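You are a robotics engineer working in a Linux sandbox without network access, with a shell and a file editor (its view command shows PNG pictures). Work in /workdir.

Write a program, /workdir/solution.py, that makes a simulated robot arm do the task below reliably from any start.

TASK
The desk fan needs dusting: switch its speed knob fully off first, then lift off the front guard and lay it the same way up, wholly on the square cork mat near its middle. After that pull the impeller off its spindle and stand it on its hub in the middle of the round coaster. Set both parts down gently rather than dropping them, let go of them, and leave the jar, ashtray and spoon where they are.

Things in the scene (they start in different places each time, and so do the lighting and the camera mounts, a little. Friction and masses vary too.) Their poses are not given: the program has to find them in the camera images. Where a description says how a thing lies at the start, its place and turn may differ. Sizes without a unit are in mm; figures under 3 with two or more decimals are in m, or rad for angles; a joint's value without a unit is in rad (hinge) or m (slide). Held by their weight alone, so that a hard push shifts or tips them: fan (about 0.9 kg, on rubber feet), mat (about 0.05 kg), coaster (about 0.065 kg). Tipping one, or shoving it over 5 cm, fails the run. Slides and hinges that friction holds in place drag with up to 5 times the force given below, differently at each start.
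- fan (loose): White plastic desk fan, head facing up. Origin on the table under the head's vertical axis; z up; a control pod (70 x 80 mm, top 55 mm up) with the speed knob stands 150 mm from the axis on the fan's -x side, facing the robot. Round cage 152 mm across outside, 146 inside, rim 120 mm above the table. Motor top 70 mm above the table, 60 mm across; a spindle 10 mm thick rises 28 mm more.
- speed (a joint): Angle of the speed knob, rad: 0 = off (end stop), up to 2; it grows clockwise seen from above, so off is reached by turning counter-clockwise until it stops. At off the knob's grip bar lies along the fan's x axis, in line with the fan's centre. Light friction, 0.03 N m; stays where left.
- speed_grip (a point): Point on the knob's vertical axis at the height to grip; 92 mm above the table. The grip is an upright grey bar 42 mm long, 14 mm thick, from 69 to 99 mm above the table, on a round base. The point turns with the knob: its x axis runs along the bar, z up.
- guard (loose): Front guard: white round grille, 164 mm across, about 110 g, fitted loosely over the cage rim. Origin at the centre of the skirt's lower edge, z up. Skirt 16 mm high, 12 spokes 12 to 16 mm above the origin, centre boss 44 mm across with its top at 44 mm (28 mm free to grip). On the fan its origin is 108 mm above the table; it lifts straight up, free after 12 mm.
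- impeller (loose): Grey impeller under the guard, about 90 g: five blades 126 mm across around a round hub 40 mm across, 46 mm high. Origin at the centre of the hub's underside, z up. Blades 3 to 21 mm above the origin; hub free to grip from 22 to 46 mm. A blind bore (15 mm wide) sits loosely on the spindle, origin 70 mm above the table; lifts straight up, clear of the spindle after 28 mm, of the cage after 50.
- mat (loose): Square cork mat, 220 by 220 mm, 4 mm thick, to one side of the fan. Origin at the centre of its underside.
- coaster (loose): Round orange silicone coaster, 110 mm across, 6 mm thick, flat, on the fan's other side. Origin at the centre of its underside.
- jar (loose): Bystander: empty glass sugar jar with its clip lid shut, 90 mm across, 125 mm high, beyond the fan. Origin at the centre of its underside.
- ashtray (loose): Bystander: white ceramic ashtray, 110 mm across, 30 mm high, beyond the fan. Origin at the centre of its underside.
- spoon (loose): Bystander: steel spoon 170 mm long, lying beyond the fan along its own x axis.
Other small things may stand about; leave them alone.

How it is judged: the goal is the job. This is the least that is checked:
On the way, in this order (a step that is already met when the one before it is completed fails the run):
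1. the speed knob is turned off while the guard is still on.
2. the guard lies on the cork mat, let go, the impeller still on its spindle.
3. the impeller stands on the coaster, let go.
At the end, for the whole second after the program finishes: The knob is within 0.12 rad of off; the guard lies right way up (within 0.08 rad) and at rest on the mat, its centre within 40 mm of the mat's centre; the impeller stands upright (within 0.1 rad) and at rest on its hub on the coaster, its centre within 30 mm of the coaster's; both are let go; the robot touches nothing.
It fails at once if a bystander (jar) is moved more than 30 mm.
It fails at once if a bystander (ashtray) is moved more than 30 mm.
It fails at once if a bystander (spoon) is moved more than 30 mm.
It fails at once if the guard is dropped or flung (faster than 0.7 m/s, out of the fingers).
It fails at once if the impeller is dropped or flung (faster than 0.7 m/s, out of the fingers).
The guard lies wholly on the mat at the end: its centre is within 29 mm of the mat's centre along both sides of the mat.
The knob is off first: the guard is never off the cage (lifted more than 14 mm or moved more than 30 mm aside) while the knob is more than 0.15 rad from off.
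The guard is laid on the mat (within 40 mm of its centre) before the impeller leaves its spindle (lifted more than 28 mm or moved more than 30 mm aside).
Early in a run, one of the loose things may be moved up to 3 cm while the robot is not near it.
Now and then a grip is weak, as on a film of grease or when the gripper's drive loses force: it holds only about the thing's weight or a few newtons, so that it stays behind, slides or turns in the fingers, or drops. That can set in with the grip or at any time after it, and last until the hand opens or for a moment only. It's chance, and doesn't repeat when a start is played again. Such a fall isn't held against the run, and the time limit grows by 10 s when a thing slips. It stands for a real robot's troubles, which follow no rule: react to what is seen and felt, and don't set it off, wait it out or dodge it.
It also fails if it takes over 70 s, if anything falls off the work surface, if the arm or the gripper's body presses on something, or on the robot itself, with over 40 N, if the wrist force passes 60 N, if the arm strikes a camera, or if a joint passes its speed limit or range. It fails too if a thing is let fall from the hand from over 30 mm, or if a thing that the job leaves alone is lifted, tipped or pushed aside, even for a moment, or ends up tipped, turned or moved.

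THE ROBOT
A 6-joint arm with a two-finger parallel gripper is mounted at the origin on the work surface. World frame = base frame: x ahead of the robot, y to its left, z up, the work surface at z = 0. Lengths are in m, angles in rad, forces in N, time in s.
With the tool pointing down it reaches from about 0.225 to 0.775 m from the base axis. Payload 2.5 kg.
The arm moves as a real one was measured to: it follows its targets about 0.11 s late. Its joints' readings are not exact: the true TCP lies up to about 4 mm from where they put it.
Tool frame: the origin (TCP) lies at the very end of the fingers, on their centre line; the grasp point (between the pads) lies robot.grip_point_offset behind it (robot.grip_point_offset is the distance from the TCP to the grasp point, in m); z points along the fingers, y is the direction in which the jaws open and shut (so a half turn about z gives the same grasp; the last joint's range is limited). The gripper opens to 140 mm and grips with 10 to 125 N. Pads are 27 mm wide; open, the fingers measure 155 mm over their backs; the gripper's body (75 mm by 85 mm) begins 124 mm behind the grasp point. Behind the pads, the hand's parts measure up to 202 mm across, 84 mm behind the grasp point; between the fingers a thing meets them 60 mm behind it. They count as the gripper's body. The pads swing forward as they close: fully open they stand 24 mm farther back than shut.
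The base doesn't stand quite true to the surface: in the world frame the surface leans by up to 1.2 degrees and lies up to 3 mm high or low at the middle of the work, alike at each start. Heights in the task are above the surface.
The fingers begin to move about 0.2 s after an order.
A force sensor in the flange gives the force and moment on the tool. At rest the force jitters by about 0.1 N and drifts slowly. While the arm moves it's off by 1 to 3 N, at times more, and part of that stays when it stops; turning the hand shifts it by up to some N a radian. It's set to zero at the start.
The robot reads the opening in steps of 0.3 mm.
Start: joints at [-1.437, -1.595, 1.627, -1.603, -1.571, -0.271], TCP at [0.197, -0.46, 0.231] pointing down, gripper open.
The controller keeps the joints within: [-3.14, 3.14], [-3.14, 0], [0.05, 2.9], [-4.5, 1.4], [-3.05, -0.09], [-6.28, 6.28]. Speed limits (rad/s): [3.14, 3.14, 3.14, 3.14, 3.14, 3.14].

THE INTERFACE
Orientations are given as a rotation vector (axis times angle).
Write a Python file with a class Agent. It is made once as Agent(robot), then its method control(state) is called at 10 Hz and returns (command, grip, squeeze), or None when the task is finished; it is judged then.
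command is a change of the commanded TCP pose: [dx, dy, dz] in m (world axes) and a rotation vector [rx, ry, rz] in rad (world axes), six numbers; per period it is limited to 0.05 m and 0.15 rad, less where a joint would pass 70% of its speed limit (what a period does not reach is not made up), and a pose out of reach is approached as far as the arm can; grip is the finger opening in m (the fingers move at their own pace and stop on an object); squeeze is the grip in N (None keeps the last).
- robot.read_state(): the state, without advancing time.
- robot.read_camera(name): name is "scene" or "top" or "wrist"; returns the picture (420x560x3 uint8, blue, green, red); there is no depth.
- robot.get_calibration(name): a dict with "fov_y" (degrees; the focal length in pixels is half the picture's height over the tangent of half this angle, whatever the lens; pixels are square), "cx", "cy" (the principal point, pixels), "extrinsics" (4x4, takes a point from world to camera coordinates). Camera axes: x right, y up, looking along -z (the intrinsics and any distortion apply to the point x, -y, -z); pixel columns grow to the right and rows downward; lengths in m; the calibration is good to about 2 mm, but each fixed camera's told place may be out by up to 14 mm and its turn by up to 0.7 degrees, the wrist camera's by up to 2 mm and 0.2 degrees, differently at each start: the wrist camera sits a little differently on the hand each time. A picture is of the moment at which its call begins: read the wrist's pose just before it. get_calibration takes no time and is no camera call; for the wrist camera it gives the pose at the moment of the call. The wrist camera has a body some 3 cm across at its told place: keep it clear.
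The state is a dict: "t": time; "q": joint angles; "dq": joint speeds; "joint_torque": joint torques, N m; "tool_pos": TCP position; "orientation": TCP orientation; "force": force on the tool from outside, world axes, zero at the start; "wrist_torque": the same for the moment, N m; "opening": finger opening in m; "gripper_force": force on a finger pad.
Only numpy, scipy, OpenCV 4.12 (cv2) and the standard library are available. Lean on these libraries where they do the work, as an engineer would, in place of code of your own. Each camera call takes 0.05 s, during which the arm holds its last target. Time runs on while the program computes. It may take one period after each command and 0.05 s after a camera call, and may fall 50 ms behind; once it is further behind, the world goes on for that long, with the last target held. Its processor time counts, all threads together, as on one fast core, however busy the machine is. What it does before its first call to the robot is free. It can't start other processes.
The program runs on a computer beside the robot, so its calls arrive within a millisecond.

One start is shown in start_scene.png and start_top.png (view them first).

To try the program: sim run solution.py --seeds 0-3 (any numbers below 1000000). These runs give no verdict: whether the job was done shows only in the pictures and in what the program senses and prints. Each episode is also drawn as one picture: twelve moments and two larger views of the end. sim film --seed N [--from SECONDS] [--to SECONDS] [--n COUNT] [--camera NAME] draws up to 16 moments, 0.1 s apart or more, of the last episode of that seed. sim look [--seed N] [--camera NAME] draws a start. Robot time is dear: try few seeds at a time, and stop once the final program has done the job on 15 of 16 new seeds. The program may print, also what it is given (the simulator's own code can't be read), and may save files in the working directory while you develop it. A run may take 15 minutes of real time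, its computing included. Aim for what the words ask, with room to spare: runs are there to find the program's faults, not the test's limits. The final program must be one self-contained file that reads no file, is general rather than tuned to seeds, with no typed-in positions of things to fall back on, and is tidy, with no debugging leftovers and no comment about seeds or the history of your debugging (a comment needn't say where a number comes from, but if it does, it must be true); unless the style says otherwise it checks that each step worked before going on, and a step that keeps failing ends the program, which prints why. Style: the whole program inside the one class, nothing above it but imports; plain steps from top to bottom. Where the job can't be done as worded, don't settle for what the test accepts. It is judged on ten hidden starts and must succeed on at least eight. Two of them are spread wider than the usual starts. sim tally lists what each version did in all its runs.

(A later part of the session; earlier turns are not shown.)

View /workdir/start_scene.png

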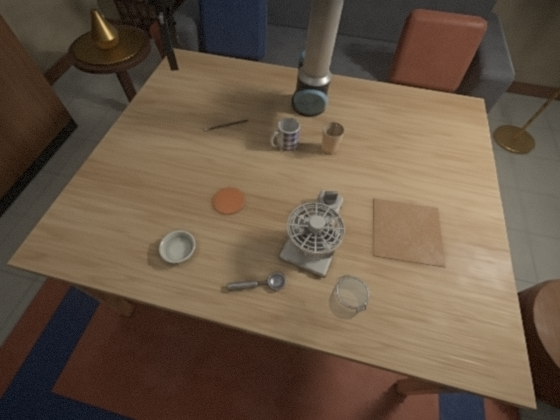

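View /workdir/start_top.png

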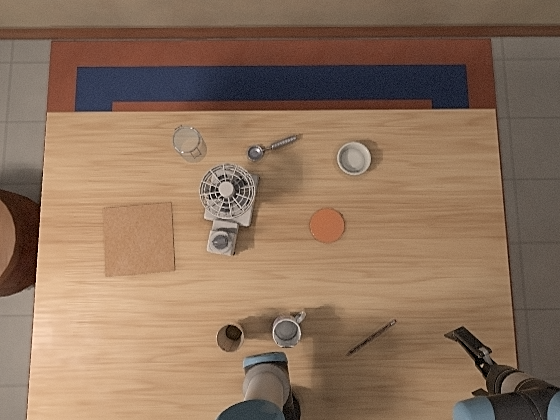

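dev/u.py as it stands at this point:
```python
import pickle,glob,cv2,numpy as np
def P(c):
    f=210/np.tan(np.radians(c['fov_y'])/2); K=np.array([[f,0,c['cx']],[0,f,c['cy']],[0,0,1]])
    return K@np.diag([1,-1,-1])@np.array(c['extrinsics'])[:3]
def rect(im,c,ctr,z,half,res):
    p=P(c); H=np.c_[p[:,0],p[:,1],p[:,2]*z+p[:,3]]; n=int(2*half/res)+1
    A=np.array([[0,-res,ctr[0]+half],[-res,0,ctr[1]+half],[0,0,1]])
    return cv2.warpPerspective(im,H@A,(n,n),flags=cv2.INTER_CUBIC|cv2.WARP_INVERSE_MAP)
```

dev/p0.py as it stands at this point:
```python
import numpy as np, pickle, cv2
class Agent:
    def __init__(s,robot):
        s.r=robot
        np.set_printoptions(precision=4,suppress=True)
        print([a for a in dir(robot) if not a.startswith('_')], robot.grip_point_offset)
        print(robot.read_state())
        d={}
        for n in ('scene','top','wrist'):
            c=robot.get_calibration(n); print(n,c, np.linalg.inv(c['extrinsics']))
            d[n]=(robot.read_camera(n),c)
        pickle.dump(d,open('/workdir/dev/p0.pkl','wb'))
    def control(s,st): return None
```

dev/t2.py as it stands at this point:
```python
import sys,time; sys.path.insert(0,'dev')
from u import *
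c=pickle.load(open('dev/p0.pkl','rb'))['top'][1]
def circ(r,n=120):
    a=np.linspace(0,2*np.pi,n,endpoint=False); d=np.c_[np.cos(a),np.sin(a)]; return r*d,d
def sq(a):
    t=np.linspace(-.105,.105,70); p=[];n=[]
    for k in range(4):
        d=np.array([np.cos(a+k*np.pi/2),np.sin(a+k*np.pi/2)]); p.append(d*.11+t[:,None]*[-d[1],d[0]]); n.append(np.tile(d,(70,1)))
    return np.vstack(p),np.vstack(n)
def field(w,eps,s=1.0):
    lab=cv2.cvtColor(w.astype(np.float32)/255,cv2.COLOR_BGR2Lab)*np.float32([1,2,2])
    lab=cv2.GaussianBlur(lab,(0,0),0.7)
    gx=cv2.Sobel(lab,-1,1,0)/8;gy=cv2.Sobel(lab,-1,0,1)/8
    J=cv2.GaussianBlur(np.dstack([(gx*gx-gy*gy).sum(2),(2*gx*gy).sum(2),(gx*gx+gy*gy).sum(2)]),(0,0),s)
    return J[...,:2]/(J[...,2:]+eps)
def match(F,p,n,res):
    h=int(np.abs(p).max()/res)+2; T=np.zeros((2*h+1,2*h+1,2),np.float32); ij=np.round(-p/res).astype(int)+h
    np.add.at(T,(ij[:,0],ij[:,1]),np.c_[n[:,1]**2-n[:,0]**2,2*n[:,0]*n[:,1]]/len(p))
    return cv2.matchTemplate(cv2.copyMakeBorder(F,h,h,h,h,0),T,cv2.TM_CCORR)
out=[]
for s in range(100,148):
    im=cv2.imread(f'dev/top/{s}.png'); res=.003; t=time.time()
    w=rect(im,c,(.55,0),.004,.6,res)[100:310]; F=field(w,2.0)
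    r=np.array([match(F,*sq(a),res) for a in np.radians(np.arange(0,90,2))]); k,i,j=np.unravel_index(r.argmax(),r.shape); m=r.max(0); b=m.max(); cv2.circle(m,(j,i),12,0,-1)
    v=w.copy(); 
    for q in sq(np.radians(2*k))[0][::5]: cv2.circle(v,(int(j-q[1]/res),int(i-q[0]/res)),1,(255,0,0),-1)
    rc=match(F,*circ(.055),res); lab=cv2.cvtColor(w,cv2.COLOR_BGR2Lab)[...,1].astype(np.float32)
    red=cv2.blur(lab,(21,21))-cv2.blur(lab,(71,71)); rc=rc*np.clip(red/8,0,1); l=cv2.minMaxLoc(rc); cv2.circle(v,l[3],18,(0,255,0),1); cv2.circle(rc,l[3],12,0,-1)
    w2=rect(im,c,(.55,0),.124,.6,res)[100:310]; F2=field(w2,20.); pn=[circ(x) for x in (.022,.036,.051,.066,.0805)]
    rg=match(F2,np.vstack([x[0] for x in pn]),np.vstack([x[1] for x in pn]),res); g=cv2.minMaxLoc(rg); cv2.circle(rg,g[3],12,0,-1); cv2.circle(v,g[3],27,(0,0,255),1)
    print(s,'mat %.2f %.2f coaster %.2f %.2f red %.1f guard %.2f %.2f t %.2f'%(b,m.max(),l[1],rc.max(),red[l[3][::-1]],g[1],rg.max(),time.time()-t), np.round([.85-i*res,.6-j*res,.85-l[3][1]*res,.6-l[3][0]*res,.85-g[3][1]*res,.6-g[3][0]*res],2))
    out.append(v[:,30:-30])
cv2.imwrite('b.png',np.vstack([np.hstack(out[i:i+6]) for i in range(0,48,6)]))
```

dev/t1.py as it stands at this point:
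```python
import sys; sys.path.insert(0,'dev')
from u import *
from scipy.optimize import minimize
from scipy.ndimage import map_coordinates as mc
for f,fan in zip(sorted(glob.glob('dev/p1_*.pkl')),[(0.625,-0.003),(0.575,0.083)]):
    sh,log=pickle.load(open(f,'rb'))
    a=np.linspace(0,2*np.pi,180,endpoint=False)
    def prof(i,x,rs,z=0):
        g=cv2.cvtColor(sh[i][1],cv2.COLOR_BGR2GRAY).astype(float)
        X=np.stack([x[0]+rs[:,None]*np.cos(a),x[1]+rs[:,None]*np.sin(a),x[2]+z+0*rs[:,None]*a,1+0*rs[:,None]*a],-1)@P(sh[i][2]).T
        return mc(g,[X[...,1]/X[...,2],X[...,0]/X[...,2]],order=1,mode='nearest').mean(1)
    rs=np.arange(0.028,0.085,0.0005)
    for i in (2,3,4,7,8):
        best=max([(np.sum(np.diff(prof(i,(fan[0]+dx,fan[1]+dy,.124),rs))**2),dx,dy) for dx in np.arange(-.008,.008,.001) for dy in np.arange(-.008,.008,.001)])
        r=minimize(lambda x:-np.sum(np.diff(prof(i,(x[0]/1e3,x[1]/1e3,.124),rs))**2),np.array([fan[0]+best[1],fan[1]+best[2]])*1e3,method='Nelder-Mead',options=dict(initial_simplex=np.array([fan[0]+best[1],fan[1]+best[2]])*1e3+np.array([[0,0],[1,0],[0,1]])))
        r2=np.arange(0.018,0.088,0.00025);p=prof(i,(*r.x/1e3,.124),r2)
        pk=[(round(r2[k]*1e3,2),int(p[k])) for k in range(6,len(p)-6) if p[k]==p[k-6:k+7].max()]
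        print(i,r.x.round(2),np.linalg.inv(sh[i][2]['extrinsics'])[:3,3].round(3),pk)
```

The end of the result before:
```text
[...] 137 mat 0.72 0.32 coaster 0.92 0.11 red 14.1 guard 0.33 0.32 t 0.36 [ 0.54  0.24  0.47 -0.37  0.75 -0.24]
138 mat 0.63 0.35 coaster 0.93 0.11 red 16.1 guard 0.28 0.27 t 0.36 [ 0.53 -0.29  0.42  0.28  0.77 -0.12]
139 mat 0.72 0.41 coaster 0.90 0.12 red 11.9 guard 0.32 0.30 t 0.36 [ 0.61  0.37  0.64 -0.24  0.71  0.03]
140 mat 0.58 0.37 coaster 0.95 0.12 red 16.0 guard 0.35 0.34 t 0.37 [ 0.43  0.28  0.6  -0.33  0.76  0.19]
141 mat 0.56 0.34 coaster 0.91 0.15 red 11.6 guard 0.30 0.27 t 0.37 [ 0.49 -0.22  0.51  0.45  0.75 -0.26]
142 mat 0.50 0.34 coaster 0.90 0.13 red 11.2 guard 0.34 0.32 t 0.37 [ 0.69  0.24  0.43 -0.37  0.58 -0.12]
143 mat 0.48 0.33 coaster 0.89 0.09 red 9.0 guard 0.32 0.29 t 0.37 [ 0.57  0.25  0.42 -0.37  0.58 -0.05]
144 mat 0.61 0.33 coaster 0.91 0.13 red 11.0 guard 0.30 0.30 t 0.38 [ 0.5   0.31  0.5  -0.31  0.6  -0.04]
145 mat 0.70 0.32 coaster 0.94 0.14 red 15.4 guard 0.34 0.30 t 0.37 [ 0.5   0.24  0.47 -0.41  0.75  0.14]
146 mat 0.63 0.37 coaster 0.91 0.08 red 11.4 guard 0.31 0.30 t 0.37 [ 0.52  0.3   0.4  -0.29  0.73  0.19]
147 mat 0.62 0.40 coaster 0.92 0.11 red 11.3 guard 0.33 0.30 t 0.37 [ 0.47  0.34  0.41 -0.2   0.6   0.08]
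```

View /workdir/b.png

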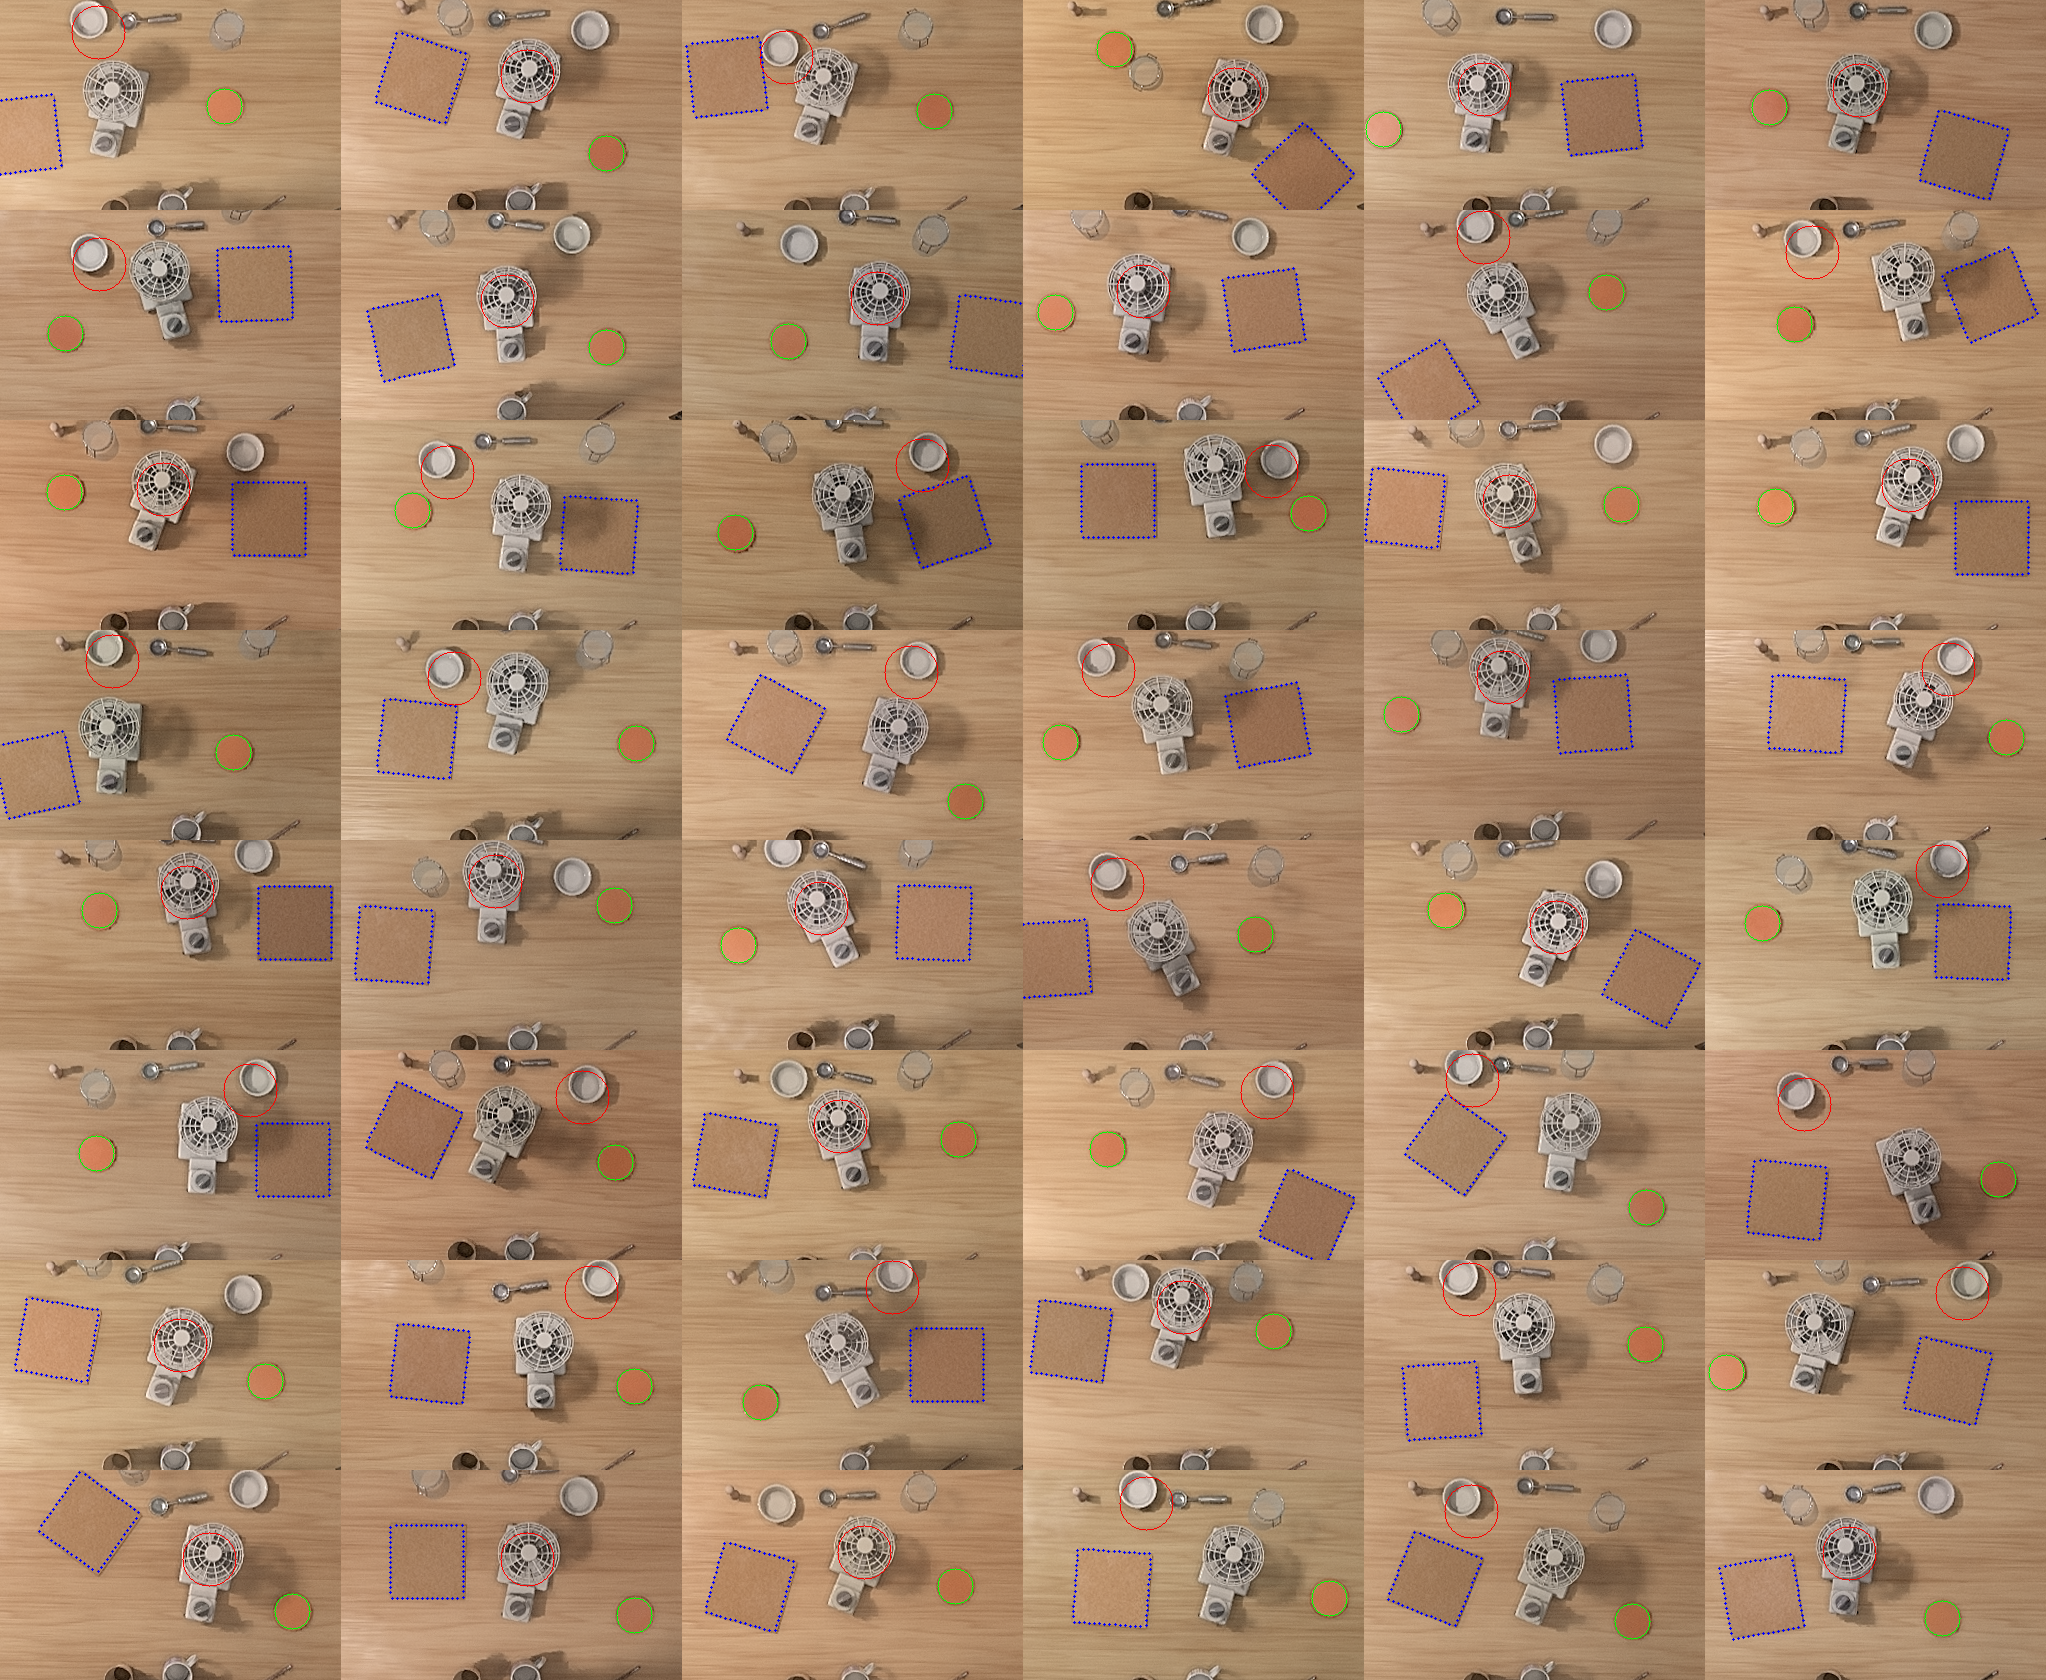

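```bash
cd /workdir; cat > solution.py <<'E'
import cv2
import numpy as np
from scipy.ndimage import gaussian_filter, gaussian_filter1d, map_coordinates
from scipy.optimize import least_squares
from scipy.spatial.transform import Rotation


class Agent:
    PERIOD = 0.1
    UP = np.array([0.0, 0.0, 1.0])
    TRIES = 4
    OPEN = 0.070
    CARRY_HEIGHT = 0.150

    GUARD = dict(name="guard", target="mat", width=0.044, top=0.044, grip=0.021, seat=0.108, pad=0.004)
    IMPELLER = dict(name="impeller", target="coaster", width=0.040, top=0.046, grip=0.026, seat=0.070, pad=0.006)
    RING_RADII = (0.036, 0.051, 0.066, 0.0805)
    RING_HEIGHT = 0.015
    KNOB_OFFSET = 0.150
    KNOB_BASE = 0.069
    KNOB_TOP = 0.099
    POINTER_RADIUS = 0.012

    def __init__(self, robot):
        cv2.setNumThreads(1)
        self.robot = robot
        self.opening = self.OPEN
        self.squeeze = 20.0
        self.table = 0.0
        self.steps = self.job()

    def control(self, state):
        self.state = state
        try:
            return next(self.steps), self.opening, self.squeeze
        except StopIteration:
            return None
        except RuntimeError as reason:
            self.say(f"giving up: {reason}")
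            return None

    def say(self, text):
        print(f"{self.state['t']:5.1f} s  {text}")

    def job(self):
        self.pos = np.array(self.state["tool_pos"])
        self.rot = Rotation.from_rotvec(self.state["orientation"])
        self.survey()
        yield from self.switch_off()
        yield from self.transfer(self.GUARD)
        yield from self.transfer(self.IMPELLER)
        self.say("done")

    def survey(self):
        self.overview = view = self.look("top")
        middle, half = np.array([0.45, 0.0, 0.0]), (0.40, 0.66)
        _, rings = self.match_rings(view, middle + (self.GUARD["seat"] + self.RING_HEIGHT) * self.UP, half, 0.002)
        self.fan = rings[:2]
        self.fan_yaw = self.find_pod(view, self.fan)
        self.spots = {"mat": self.find_mat(view, middle, half, 0.003)[1],
                      "coaster": self.find_coaster(view, middle, half, 0.003)[1]}
        self.say(f"fan {self.fan} {self.fan_yaw} {self.spots}")

    def switch_off(self):
        for attempt in range(self.TRIES + 1):
            knob, angle = yield from self.read_knob()
            self.say(f"knob is {angle:.2f} rad from off")
            if angle < 0.07:
                return
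            if attempt < self.TRIES:
                yield from self.turn_knob(knob, angle)
        raise RuntimeError("the knob would not turn off")

    def read_knob(self):
        for _ in range(self.TRIES):
            between = self.fan - 0.5 * self.KNOB_OFFSET * self.heading(self.fan_yaw)
            view = yield from self.look_down(between, 0.20, self.fan_yaw - np.pi / 2)
            quality, guard, _ = self.find_guard([view], self.fan, [self.table + self.GUARD["seat"]])
            if quality < 0.5:
                continue
            self.fan, self.table = guard[:2], guard[2] - self.GUARD["seat"]
            self.fan_yaw = self.find_pod(view, self.fan)
            contrast, knob, bar_yaw = self.find_pointer(view)
            arm = self.fan - knob
            self.say(f"guard {quality:.2f} {guard} pointer {contrast:.1f} {knob} arm {np.linalg.norm(arm):.4f} pod {self.fan_yaw:.3f}")
            if contrast > 4 and abs(np.linalg.norm(arm) - self.KNOB_OFFSET) < 0.007:
                self.fan_yaw = np.arctan2(arm[1], arm[0])
                return knob, (self.fan_yaw - bar_yaw + 0.5) % np.pi - 0.5
        raise RuntimeError("cannot make out the fan and its knob")

    def turn_knob(self, knob, angle):
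        grip = np.append(knob, self.table + self.KNOB_TOP - 0.020)
        self.opening, self.squeeze = 0.040, 15.0
        yield from self.move(grip + 0.075 * self.UP, self.hand(self.fan_yaw - angle))
        yield from self.settle()
        if (yield from self.approach(grip)) and (yield from self.grasp(0.014)):
            rest = self.state["force"]
            yield from self.move(self.pos, self.hand(self.fan_yaw - 0.08), spin=0.9)
            yield from self.wait(0.1)
            drag = []
            for _ in range(14):
                yield from self.step(turn=0.015 * self.UP)
                drag.append(-self.state["wrist_torque"][2])
                if drag[-1] > np.median(drag[:4]) + 0.12:
                    break
            self.say(f"drag {np.round(drag, 3)} {self.state['force'] - rest}")
        yield from self.release(0.040)
        yield from self.move(grip + 0.075 * self.UP)
        self.opening = self.OPEN

    def transfer(self, part):
        name = part["target"]
        yaw = self.clear_yaw(self.spots[name])
        view = yield from self.look_down(self.spots[name], 0.22, yaw)
        finder = self.find_mat if name == "mat" else self.find_coaster
        score, spot = finder(view, np.append(self.spots[name], self.table), (0.19, 0.19), 0.0015)
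        self.say(f"{name} {score:.2f} {spot} yaw {yaw:.2f}")
        view = yield from self.look_down(self.fan, 0.19, yaw)
        if part is self.GUARD:
            quality, origin, axis = self.find_guard([view], self.fan, [self.table + part["seat"]])
            self.say(f"guard {quality:.2f} {origin} {axis}")
        else:
            origin = np.append(self.fan, self.table + part["seat"])
        grip = origin + part["grip"] * self.UP
        self.squeeze = 20.0
        yield from self.move(grip + 0.045 * self.UP)
        self.look("wrist")
        yield from self.approach(grip)
        yield from self.grasp(part["width"])
        height = self.table + self.CARRY_HEIGHT + part["grip"]
        yield from self.move(np.append(self.pos[:2], height), speed=0.12)
        self.look("wrist")
        yield from self.move(np.append(spot, height), speed=0.3)
        yield from self.set_down(part, self.table + part["pad"] + part["grip"])
        yield from self.release(self.OPEN)
        yield from self.move(self.pos + 0.12 * self.UP)
        view = yield from self.look_down(spot, 0.2, yaw)

    def set_down(self, part, height):
        yield from self.move(np.append(self.pos[:2], height + 0.032), speed=0.25)
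        yield from self.wait(0.2)
        rest = self.state["force"][2]
        while self.pos[2] > height - 0.018:
            yield from self.step(-(0.003 if self.pos[2] > height + 0.012 else 0.001) * self.UP)
            if self.state["force"][2] - rest > 3.0:
                self.say(f"touch {self.state['tool_pos'][2] - height:.4f} {self.state['force'][2] - rest:.1f}")
                yield from self.step((self.state["tool_pos"][2] - self.pos[2]) * self.UP)
                return True
        return False

    # Hand and arm

    def step(self, shift=(0, 0, 0), turn=(0, 0, 0)):
        self.pos = self.pos + shift
        self.rot = Rotation.from_rotvec(turn) * self.rot
        yield np.concatenate([shift, turn]).astype(float)

    def wait(self, seconds):
        for _ in range(round(seconds / self.PERIOD)):
            yield from self.step()

    def move(self, pos, rot=None, speed=0.38, spin=1.2, stop=None):
        shift = pos - self.pos
        turn = np.zeros(3) if rot is None else (rot * self.rot.inv()).as_rotvec()
        length = np.linalg.norm(shift)
        seconds = max(1.5 * length / speed, 1.5 * np.linalg.norm(turn) / spin, np.sqrt(6 * length / 1.2), 0.2)
        phase = np.linspace(0, 1, int(np.ceil(seconds / self.PERIOD)) + 1)
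        for share in np.diff(phase ** 2 * (3 - 2 * phase)):
            yield from self.step(share * shift, share * turn)
            if stop and stop():
                return False
        return True

    def settle(self):
        for _ in range(10):
            yield from self.step()
            if np.abs(self.state["dq"]).max() < 0.01:
                break
        self.pos = np.array(self.state["tool_pos"])
        self.rot = Rotation.from_rotvec(self.state["orientation"])

    def approach(self, grip):
        rest = self.state["force"]
        clear = yield from self.move(grip, speed=0.10, stop=lambda: np.linalg.norm(self.state["force"] - rest) > 8)
        yield from self.wait(0.2)
        return clear

    def grasp(self, width):
        rest = self.state["force"]
        self.opening = 0.0
        yield from self.wait(0.3)
        for _ in range(20):
            before = self.state["opening"]
            yield from self.step()
            if abs(self.state["opening"] - before) < 0.0005 and before < width + 0.012:
                break
        self.say(f"grasp {self.state['opening']:.4f} {self.state['gripper_force']:.1f} {self.rot.inv().apply(self.state['force'] - rest)}")
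        return abs(self.state["opening"] - width) < 0.005

    def release(self, opening):
        self.opening = opening
        for _ in range(15):
            yield from self.step()
            if self.state["opening"] > opening - 0.004:
                break

    def look_down(self, spot, height, yaw):
        eye = np.linalg.inv(self.robot.get_calibration("wrist")["extrinsics"])[:3, 3]
        now = self.robot.read_state()
        mount = Rotation.from_rotvec(now["orientation"]).inv().apply(eye - now["tool_pos"])
        rot = self.hand(yaw)
        over = spot + 0.015 * self.heading(yaw) - rot.apply(mount)[:2]
        yield from self.move(np.append(over, height), rot)
        yield from self.settle()
        return self.look("wrist")

    def clear_yaw(self, spot):
        res = 0.003
        patch = self.rectify(self.overview, np.append(spot, 0.11), (0.15, 0.15), res)
        clutter = np.clip(np.linalg.norm(patch - cv2.medianBlur(patch, 5), axis=2) - 5, 0, 5)
        x, y = (np.indices(clutter.shape)[::-1] - clutter.shape[0] // 2) * res
        clutter *= np.hypot(x, y) > 0.075
        offsets = np.radians(np.arange(-90, 91, 15))
        yaws = np.arctan2(spot[1], spot[0]) + offsets
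        swept = [(abs(x * np.cos(a) + y * np.sin(a)) < 0.05) & (np.hypot(x, y) < 0.125) for a in yaws]
        return yaws[np.argmin([clutter[band].mean() for band in swept] + 0.02 * abs(offsets))]

    @staticmethod
    def hand(yaw):
        return Rotation.from_euler("xz", [np.pi, yaw])

    @staticmethod
    def heading(yaw):
        return np.stack([np.cos(yaw), np.sin(yaw)], -1)

    # Finding things in pictures

    def find_mat(self, view, centre, half, res):
        centre = centre + self.GUARD["pad"] * self.UP
        field = self.edge_field(self.rectify(view, centre, half, res), 0.003 / res)
        along = np.linspace(-0.105, 0.105, 140)[:, None]
        found = []
        for yaw in np.radians(np.arange(0, 90, 2)):
            sides = self.heading(yaw + np.arange(4) * np.pi / 2)
            points = np.vstack([0.110 * side + along * [-side[1], side[0]] for side in sides])
            found.append(self.peak(self.match_edges(field, points, np.repeat(sides, len(along), 0), res), centre, res))
        score, spot = max(found, key=lambda hit: hit[0])
        return score, spot[:2]

    def find_coaster(self, view, centre, half, res):
        centre = centre + self.IMPELLER["pad"] * self.UP
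        patch = self.rectify(view, centre, half, res)
        rim = self.heading(np.linspace(0, 2 * np.pi, 240, endpoint=False))
        roundness = self.match_edges(self.edge_field(patch, 0.003 / res), 0.055 * rim, rim, res)
        redness = cv2.blur(patch[..., 1], (int(0.1 / res),) * 2) - np.median(patch[..., 1])
        score, spot = self.peak(roundness * np.clip(redness / 6, 0, 1), centre, res)
        return score, spot[:2]

    def find_pod(self, view, fan):
        yaws = np.arctan2(fan[1], fan[0]) + np.radians(np.arange(-100, 100, 0.5))
        knobs = fan - self.KNOB_OFFSET * self.heading(yaws)
        around = self.heading(np.linspace(0, 2 * np.pi, 24, endpoint=False))
        disc, collar = (self.sample(view, self.at_height(knobs[:, None] + radius * around, self.table + self.KNOB_BASE))
                        for radius in (0.017, 0.027))
        contrast = np.clip(collar[..., 0] - disc[..., 0], -15, 15).mean(1)
        colour = np.linalg.norm(collar[..., 1:], axis=2).mean(1)
        return yaws[np.argmax(gaussian_filter1d(contrast - 0.5 * colour, 2))]

    def find_pointer(self, view):
        res = 0.0005
        centre = np.append(self.fan - self.KNOB_OFFSET * self.heading(self.fan_yaw), self.table + self.KNOB_TOP)
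        light = self.rectify(view, centre, (0.035, 0.035), res)[..., 0]
        along, shifts = np.linspace(-0.006, 0.006, 9), np.arange(-0.006, 0.0061, 0.00075)
        yaws = self.fan_yaw - np.arange(-0.3, 2.3, 0.05)
        grid = np.stack(np.meshgrid(shifts, shifts), -1).reshape(-1, 1, 1, 2)
        ahead, aside = self.heading(yaws)[:, None], self.heading(yaws + np.pi / 2)[:, None]
        line = grid + (along[:, None] - self.POINTER_RADIUS) * ahead
        middle, left, right = (map_coordinates(light, np.moveaxis((line + side * aside) / res + len(light) // 2, -1, 0)[::-1], order=1)
                               for side in (0, 0.0035, -0.0035))
        lead = middle - np.maximum(left, right)
        score = lead.mean(2) - 0.5 * lead.std(2)
        i, j = np.unravel_index(score.argmax(), score.shape)
        pixels = (np.indices(light.shape)[::-1].reshape(2, -1).T - len(light) // 2) * res
        offset = pixels - line[i, j].mean(0)
        near = (abs(offset @ ahead[j, 0]) < 0.010) & (abs(offset @ aside[j, 0]) < 0.003)
        weight = near * np.clip(light.ravel() - (middle - 0.55 * lead)[i, j].mean(), 0, None) + 1e-12
        mark = np.average(pixels, axis=0, weights=weight)
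        axis = np.linalg.eigh(np.cov(pixels.T, aweights=weight))[1][:, 1]
        axis *= np.sign(axis @ ahead[j, 0])
        return score[i, j], centre[:2] + mark + self.POINTER_RADIUS * axis, np.arctan2(axis[1], axis[0])

    def match_rings(self, view, centre, half, res, tilt=Rotation.identity()):
        light = self.rectify(view, centre, half, res, tilt)[..., 0]
        ridges = np.tanh((light - cv2.GaussianBlur(light, (0, 0), 0.005 / res)) / 8)
        size = int(0.09 / res)
        radius = np.hypot(*(np.indices((2 * size + 1,) * 2) - size)) * res
        rings = sum(np.exp(-0.5 * ((radius - ring) / 0.0018) ** 2) for ring in self.RING_RADII)
        rings -= gaussian_filter(rings, 0.005 / res)
        return self.peak(cv2.filter2D(ridges, -1, rings / abs(rings).sum(), borderType=cv2.BORDER_CONSTANT), centre, res, tilt)

    def find_guard(self, views, spot, heights):
        score, rings = max((self.match_rings(views[0], np.append(spot, z + self.RING_HEIGHT), (0.16, 0.16), 0.0015) for z in heights), key=lambda hit: hit[0])
        circles = [(radius, self.RING_HEIGHT, "line") for radius in self.RING_RADII] + [(0.022, self.GUARD["top"], "edge")]
        return self.fit_circles(views, circles, rings - self.RING_HEIGHT * self.UP, Rotation.identity())

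    def fit_circles(self, views, circles, origin, tilt):
        outward = self.at_height(self.heading(np.linspace(0, 2 * np.pi, 60, endpoint=False)), 0.0)
        points = np.vstack([radius * outward + z * self.UP for radius, z, _ in circles])
        normals = np.tile(outward, (len(circles), 1))
        is_line = np.repeat([kind == "line" for *_, kind in circles], len(outward))
        for reach in (0.005, 0.004, 0.003, 0.002):
            offsets = np.arange(-reach - 0.003, reach + 0.0031, 0.00025)
            world, across = origin + tilt.apply(points), tilt.apply(normals)
            seen = []
            for view in views:
                profile = self.sample(view, world[:, None] + offsets[:, None] * across[:, None])[..., 0]
                response = np.where(is_line[:, None], -4 * gaussian_filter1d(profile, 4, order=2), abs(gaussian_filter1d(profile, 3, order=1)))[:, 12:-12]
                hit = world + offsets[12:-12][response.argmax(1), None] * across
                ray = hit - view["eye"]
                plane = np.cross(ray, np.cross(tilt.apply(self.UP), across))
                plane /= np.linalg.norm(plane, axis=1, keepdims=True)
                seen.append((hit, plane, np.clip(response.max(1) / 0.5, 0, 1)))
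            hits, planes, weights = (np.array(column) for column in zip(*seen))

            def misfit(x):
                moved = origin + x[:3] + (Rotation.from_rotvec([x[3], x[4], 0]) * tilt).apply(points)
                return ((moved - hits) * planes).sum(2)

            x = least_squares(lambda x: (misfit(x) * weights).ravel() * 1000, np.zeros(5), loss="cauchy", f_scale=0.6,
                              x_scale=[0.001] * 3 + [0.02] * 2, max_nfev=8).x
            quality = np.mean(weights * (abs(misfit(x)) < 0.0009))
            origin, tilt = origin + x[:3], Rotation.from_rotvec([x[3], x[4], 0]) * tilt
        return quality, origin, tilt.apply(self.UP)

    # Picture geometry

    def look(self, camera):
        calibration = self.robot.get_calibration(camera)
        image = self.robot.read_camera(camera)
        focal = 0.5 * image.shape[0] / np.tan(np.radians(calibration["fov_y"]) / 2)
        lens = np.array([[focal, 0, calibration["cx"]], [0, focal, calibration["cy"]], [0, 0, 1]])
        extrinsics = np.array(calibration["extrinsics"])
        return dict(lab=cv2.cvtColor(image.astype(np.float32) / 255, cv2.COLOR_BGR2Lab),
                    projection=lens @ np.diag([1, -1, -1]) @ extrinsics[:3], eye=np.linalg.inv(extrinsics)[:3, 3])

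    @staticmethod
    def at_height(points, z):
        return np.concatenate([points, np.full(points.shape[:-1] + (1,), z)], -1)

    @staticmethod
    def sample(view, points):
        pixels = points @ view["projection"][:, :3].T + view["projection"][:, 3]
        pixels = (pixels[..., :2] / pixels[..., 2:]).astype(np.float32)
        return cv2.remap(view["lab"], pixels, None, cv2.INTER_LINEAR, borderMode=cv2.BORDER_REPLICATE)

    @staticmethod
    def rectify(view, centre, half, res, tilt=Rotation.identity()):
        columns, rows = (int(side / res) for side in half)
        right, down = res * tilt.as_matrix().T[:2]
        plane = np.vstack([np.column_stack([right, down, centre - columns * right - rows * down]), [0, 0, 1]])
        return cv2.warpPerspective(view["lab"], view["projection"] @ plane, (2 * columns + 1, 2 * rows + 1),
                                   flags=cv2.INTER_LINEAR | cv2.WARP_INVERSE_MAP, borderMode=cv2.BORDER_REPLICATE)

    @staticmethod
    def peak(scores, centre, res, tilt=Rotation.identity()):
        _, best, _, (column, row) = cv2.minMaxLoc(scores)
        return best, centre + tilt.apply([(column - scores.shape[1] // 2) * res, (row - scores.shape[0] // 2) * res, 0])

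    @staticmethod
    def edge_field(patch, blur):
        smooth = cv2.GaussianBlur(patch * np.float32([1, 2, 2]), (0, 0), 0.7 * blur)
        gx, gy = (cv2.Sobel(smooth, -1, *order, scale=blur / 8) for order in ((1, 0), (0, 1)))
        tensor = np.dstack([(gx * gx - gy * gy).sum(2), (2 * gx * gy).sum(2), (gx * gx + gy * gy).sum(2)])
        tensor = cv2.GaussianBlur(tensor, (0, 0), blur)
        return tensor[..., :2] / (tensor[..., 2:] + 2.0)

    @staticmethod
    def match_edges(field, points, normals, res):
        size = int(abs(points).max() / res) + 2
        template = np.zeros((2 * size + 1, 2 * size + 1, 2), np.float32)
        columns, rows = np.round(points / res).astype(int).T + size
        nx, ny = normals.T
        np.add.at(template, (rows, columns), np.column_stack([nx * nx - ny * ny, 2 * nx * ny]) / len(points))
        return cv2.matchTemplate(cv2.copyMakeBorder(field, *[size] * 4, cv2.BORDER_CONSTANT), template, cv2.TM_CCORR)
E
cat >> dev/u.py <<'E'
import sys,time; sys.path.insert(0,'/workdir')
np.set_printoptions(precision=4,suppress=True,linewidth=200)
class Fake:
    def get_calibration(s,n): return s.c
    def read_camera(s,n): return s.im
def agent():
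    from solution import Agent
    a=Agent(Fake()); a.state={'t':0}; return a
def mk(a,im,c):
    a.robot.im=im; a.robot.c=c; return a.look('x')
E
cat > dev/t3.py <<'E'
from u import *
a=agent()
c=pickle.load(open('dev/p0.pkl','rb'))['top'][1]; out=[]
for s in range(100,148):
    im=cv2.imread(f'dev/top/{s}.png'); v=mk(a,im,c); a.say=lambda t:0; t=time.time(); a.survey(); t=time.time()-t
    def px(p,z): q=P(c)@[*p,z,1]; return tuple(int(x) for x in q[:2]/q[2])
    cv2.circle(im,px(a.fan,.124),28,(0,0,255)); cv2.circle(im,px(a.fan-.15*a.heading(a.fan_yaw),.07),8,(0,0,255))
    for p in a.spots.values():
        d=a.heading(a.clear_yaw(p)+np.pi/2)*.09; cv2.line(im,px(p-d,0),px(p+d,0),(255,0,0),2)
    out.append(im[110:330,80:440]); print(s,'%.2f'%a.match_rings(v,np.array([.45,0,.123]),(.4,.66),.002)[0],end='; ')
print(t)
cv2.imwrite('b.png',np.vstack([np.hstack(out[i:i+6]) for i in range(0,48,6)]))
for f in sorted(glob.glob('dev/p1_*.pkl')):
    sh,log=pickle.load(open(f,'rb')); a.table=0; mk(a,*sh[0][1:3]); a.survey(); print(a.fan,a.fan_yaw,a.spots)
    for i in (2,3,4,7,8):
        v=mk(a,*sh[i][1:3]); t=time.time(); r=a.find_guard([v],a.fan,[.108]); a.fan=r[1][:2]; a.table=r[1][2]-.108; t=time.time()-t; a.fan_yaw=a.find_pod(v,a.fan); t2=time.time(); p=a.find_pointer(v); print(i,r,round(t,2),a.fan_yaw,p,np.linalg.norm(p[1]-a.fan),time.time()-t2)
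    print(a.find_guard([mk(a,*sh[i][1:3]) for i in (2,4,8)],a.fan,[.108]))
    for i in (2,9,10):
        v=mk(a,*sh[i][1:3]); t=time.time(); print(i,a.find_mat(v,np.append(a.spots['mat'],0),(.19,.19),.0015),a.find_coaster(v,np.append(a.spots['coaster'],0),(.19,.19),.0015),time.time()-t)
E
python3 dev/t3.py
```

View /workdir/b.png

```text
100 0.36; 101 0.32; 102 0.33; 103 0.40; 104 0.33; 105 0.33; 106 0.38; 107 0.40; 108 0.37; 109 0.32; 110 0.43; 111 0.40; 112 0.36; 113 0.38; 114 0.27; 115 0.26; 116 0.26; 117 0.40; 118 0.37; 119 0.29; 120 0.34; 121 0.37; 122 0.37; 123 0.35; 124 0.33; 125 0.34; 126 0.42; 127 0.39; 128 0.40; 129 0.39; 130 0.31; 131 0.35; 132 0.40; 133 0.37; 134 0.35; 135 0.40; 136 0.40; 137 0.38; 138 0.34; 139 0.42; 140 0.33; 141 0.33; 142 0.35; 143 0.28; 144 0.38; 145 0.36; 146 0.41; 147 0.40; 0.46734118461608887
[0.618 0.014] 0.4764354531646806 {'mat': array([0.471, 0.273]), 'coaster': array([ 0.564, -0.351])}
2 (np.float32(0.8072183), array([ 0.6263, -0.0031,  0.1033]), array([-0.0089, -0.0103,  0.9999])) 0.02 0.5012626994807952 (np.float32(24.792164), array([ 0.4939, -0.0745]), np.float64(-0.6162521642389828)) 0.15043691579842244 0.015574455261230469
3 (np.float32(0.8339864), array([ 0.6266, -0.0032,  0.1037]), array([-0.0111, -0.01  ,  0.9999])) 0.02 0.5098036104178356 (np.float32(25.84652), array([ 0.4948, -0.075 ]), np.float64(-0.6112957650989472)) 0.15004963034764415 0.01471853256225586
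4 (np.float32(0.8041291), array([ 0.6261, -0.0037,  0.1033]), array([ 0.0275, -0.0025,  0.9996])) 0.02 -0.7912336780013677 (np.float32(1.0835683), array([0.5203, 0.1037]), np.float64(-0.5216706460318374)) 0.1506939664896564 0.0155487060546875
7 (np.float32(0.53011566), array([ 0.6268, -0.0027,  0.1043]), array([ 0.0172, -0.0097,  0.9998])) 0.02 0.4756551680812093 (np.float32(26.860882), array([ 0.4948, -0.0739]), np.float64(-0.6062709117995244)) 0.1500432966227917 0.015010356903076172
8 (np.float32(0.69697), array([ 0.6282, -0.0052,  0.104 ]), array([-0.0011, -0.0068,  1.    ])) 0.02 0.4542415282586597 (np.float32(13.913682), array([ 0.4971, -0.0661]), np.float64(-1.575967322262385)) 0.14455377405881303 0.015409708023071289
(np.float32(0.6278912), array([ 0.6265, -0.0037,  0.1054]), array([0.0076, 0.0072, 0.9999]))
2 (0.529171884059906, array([0.4815, 0.255 ])) (0.6980699300765991, array([ 0.573, -0.366])) 0.3820061683654785
9 (0.5051193833351135, array([0.474, 0.237])) (0.06639958173036575, array([ 0.3855, -0.5025])) 0.38868021965026855
10 (0.31134113669395447, array([0.531, 0.357])) (0.9456400275230408, array([ 0.5715, -0.3735])) 0.38866662979125977
[0.592 0.088] -0.018238207625466574 {'mat': array([ 0.639, -0.183]), 'coaster': array([0.432, 0.396])}
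2 (np.float32(0.86021996), array([0.5761, 0.0838, 0.1032]), array([-0.0017, -0.0117,  0.9999])) 0.02 0.004892555205263716 (np.float32(28.01149), array([0.4247, 0.0878]), np.float64(-1.1937213107044058)) 0.1514613026982013 0.01597452163696289
3 (np.float32(0.86250424), array([0.5764, 0.084 , 0.1036]), array([-0.0016, -0.0117,  0.9999])) 0.02 -0.0036571634727169955 (np.float32(31.2566), array([0.4259, 0.0864]), np.float64(-1.1574802093558545)) 0.15051657295411933 0.01517033576965332
4 (np.float32(0.7338832), array([0.576 , 0.0837, 0.1039]), array([-0.0043, -0.0078,  1.    ])) 0.02 0.0047703201371195325 (np.float32(30.959923), array([0.4249, 0.0875]), np.float64(-1.1889515984804728)) 0.15114319103750576 0.015396595001220703
7 (np.float32(0.5723373), array([0.5769, 0.0841, 0.1048]), array([0.0046, 0.0002, 1.    ])) 0.02 -0.003538484419932153 (np.float32(31.724697), array([0.4263, 0.0874]), np.float64(-1.1572555804503235)) 0.15060902698794298 0.0160672664642334
8 (np.float32(0.7925), array([0.5802, 0.0826, 0.1038]), array([-0.0031, -0.0001,  1.    ])) 0.02 -0.015669773758933914 (np.float32(32.80155), array([0.4296, 0.0845]), np.float64(-1.1762884469214494)) 0.15061262692637653 0.01599407196044922
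(np.float32(0.6047747), array([0.577 , 0.0837, 0.1068]), array([-0.0315, -0.0085,  0.9995]))
2 (0.6450797319412231, array([ 0.6225, -0.1815])) (0.9437015056610107, array([0.426, 0.414])) 0.37981128692626953
9 (0.27335748076438904, array([ 0.564, -0.264])) (0.7849315404891968, array([0.4275, 0.4155])) 0.38141775131225586
10 (0.7024877667427063, array([ 0.621 , -0.1845])) (0.01262056827545166, array([0.3165, 0.2445])) 0.3797760009765625
```

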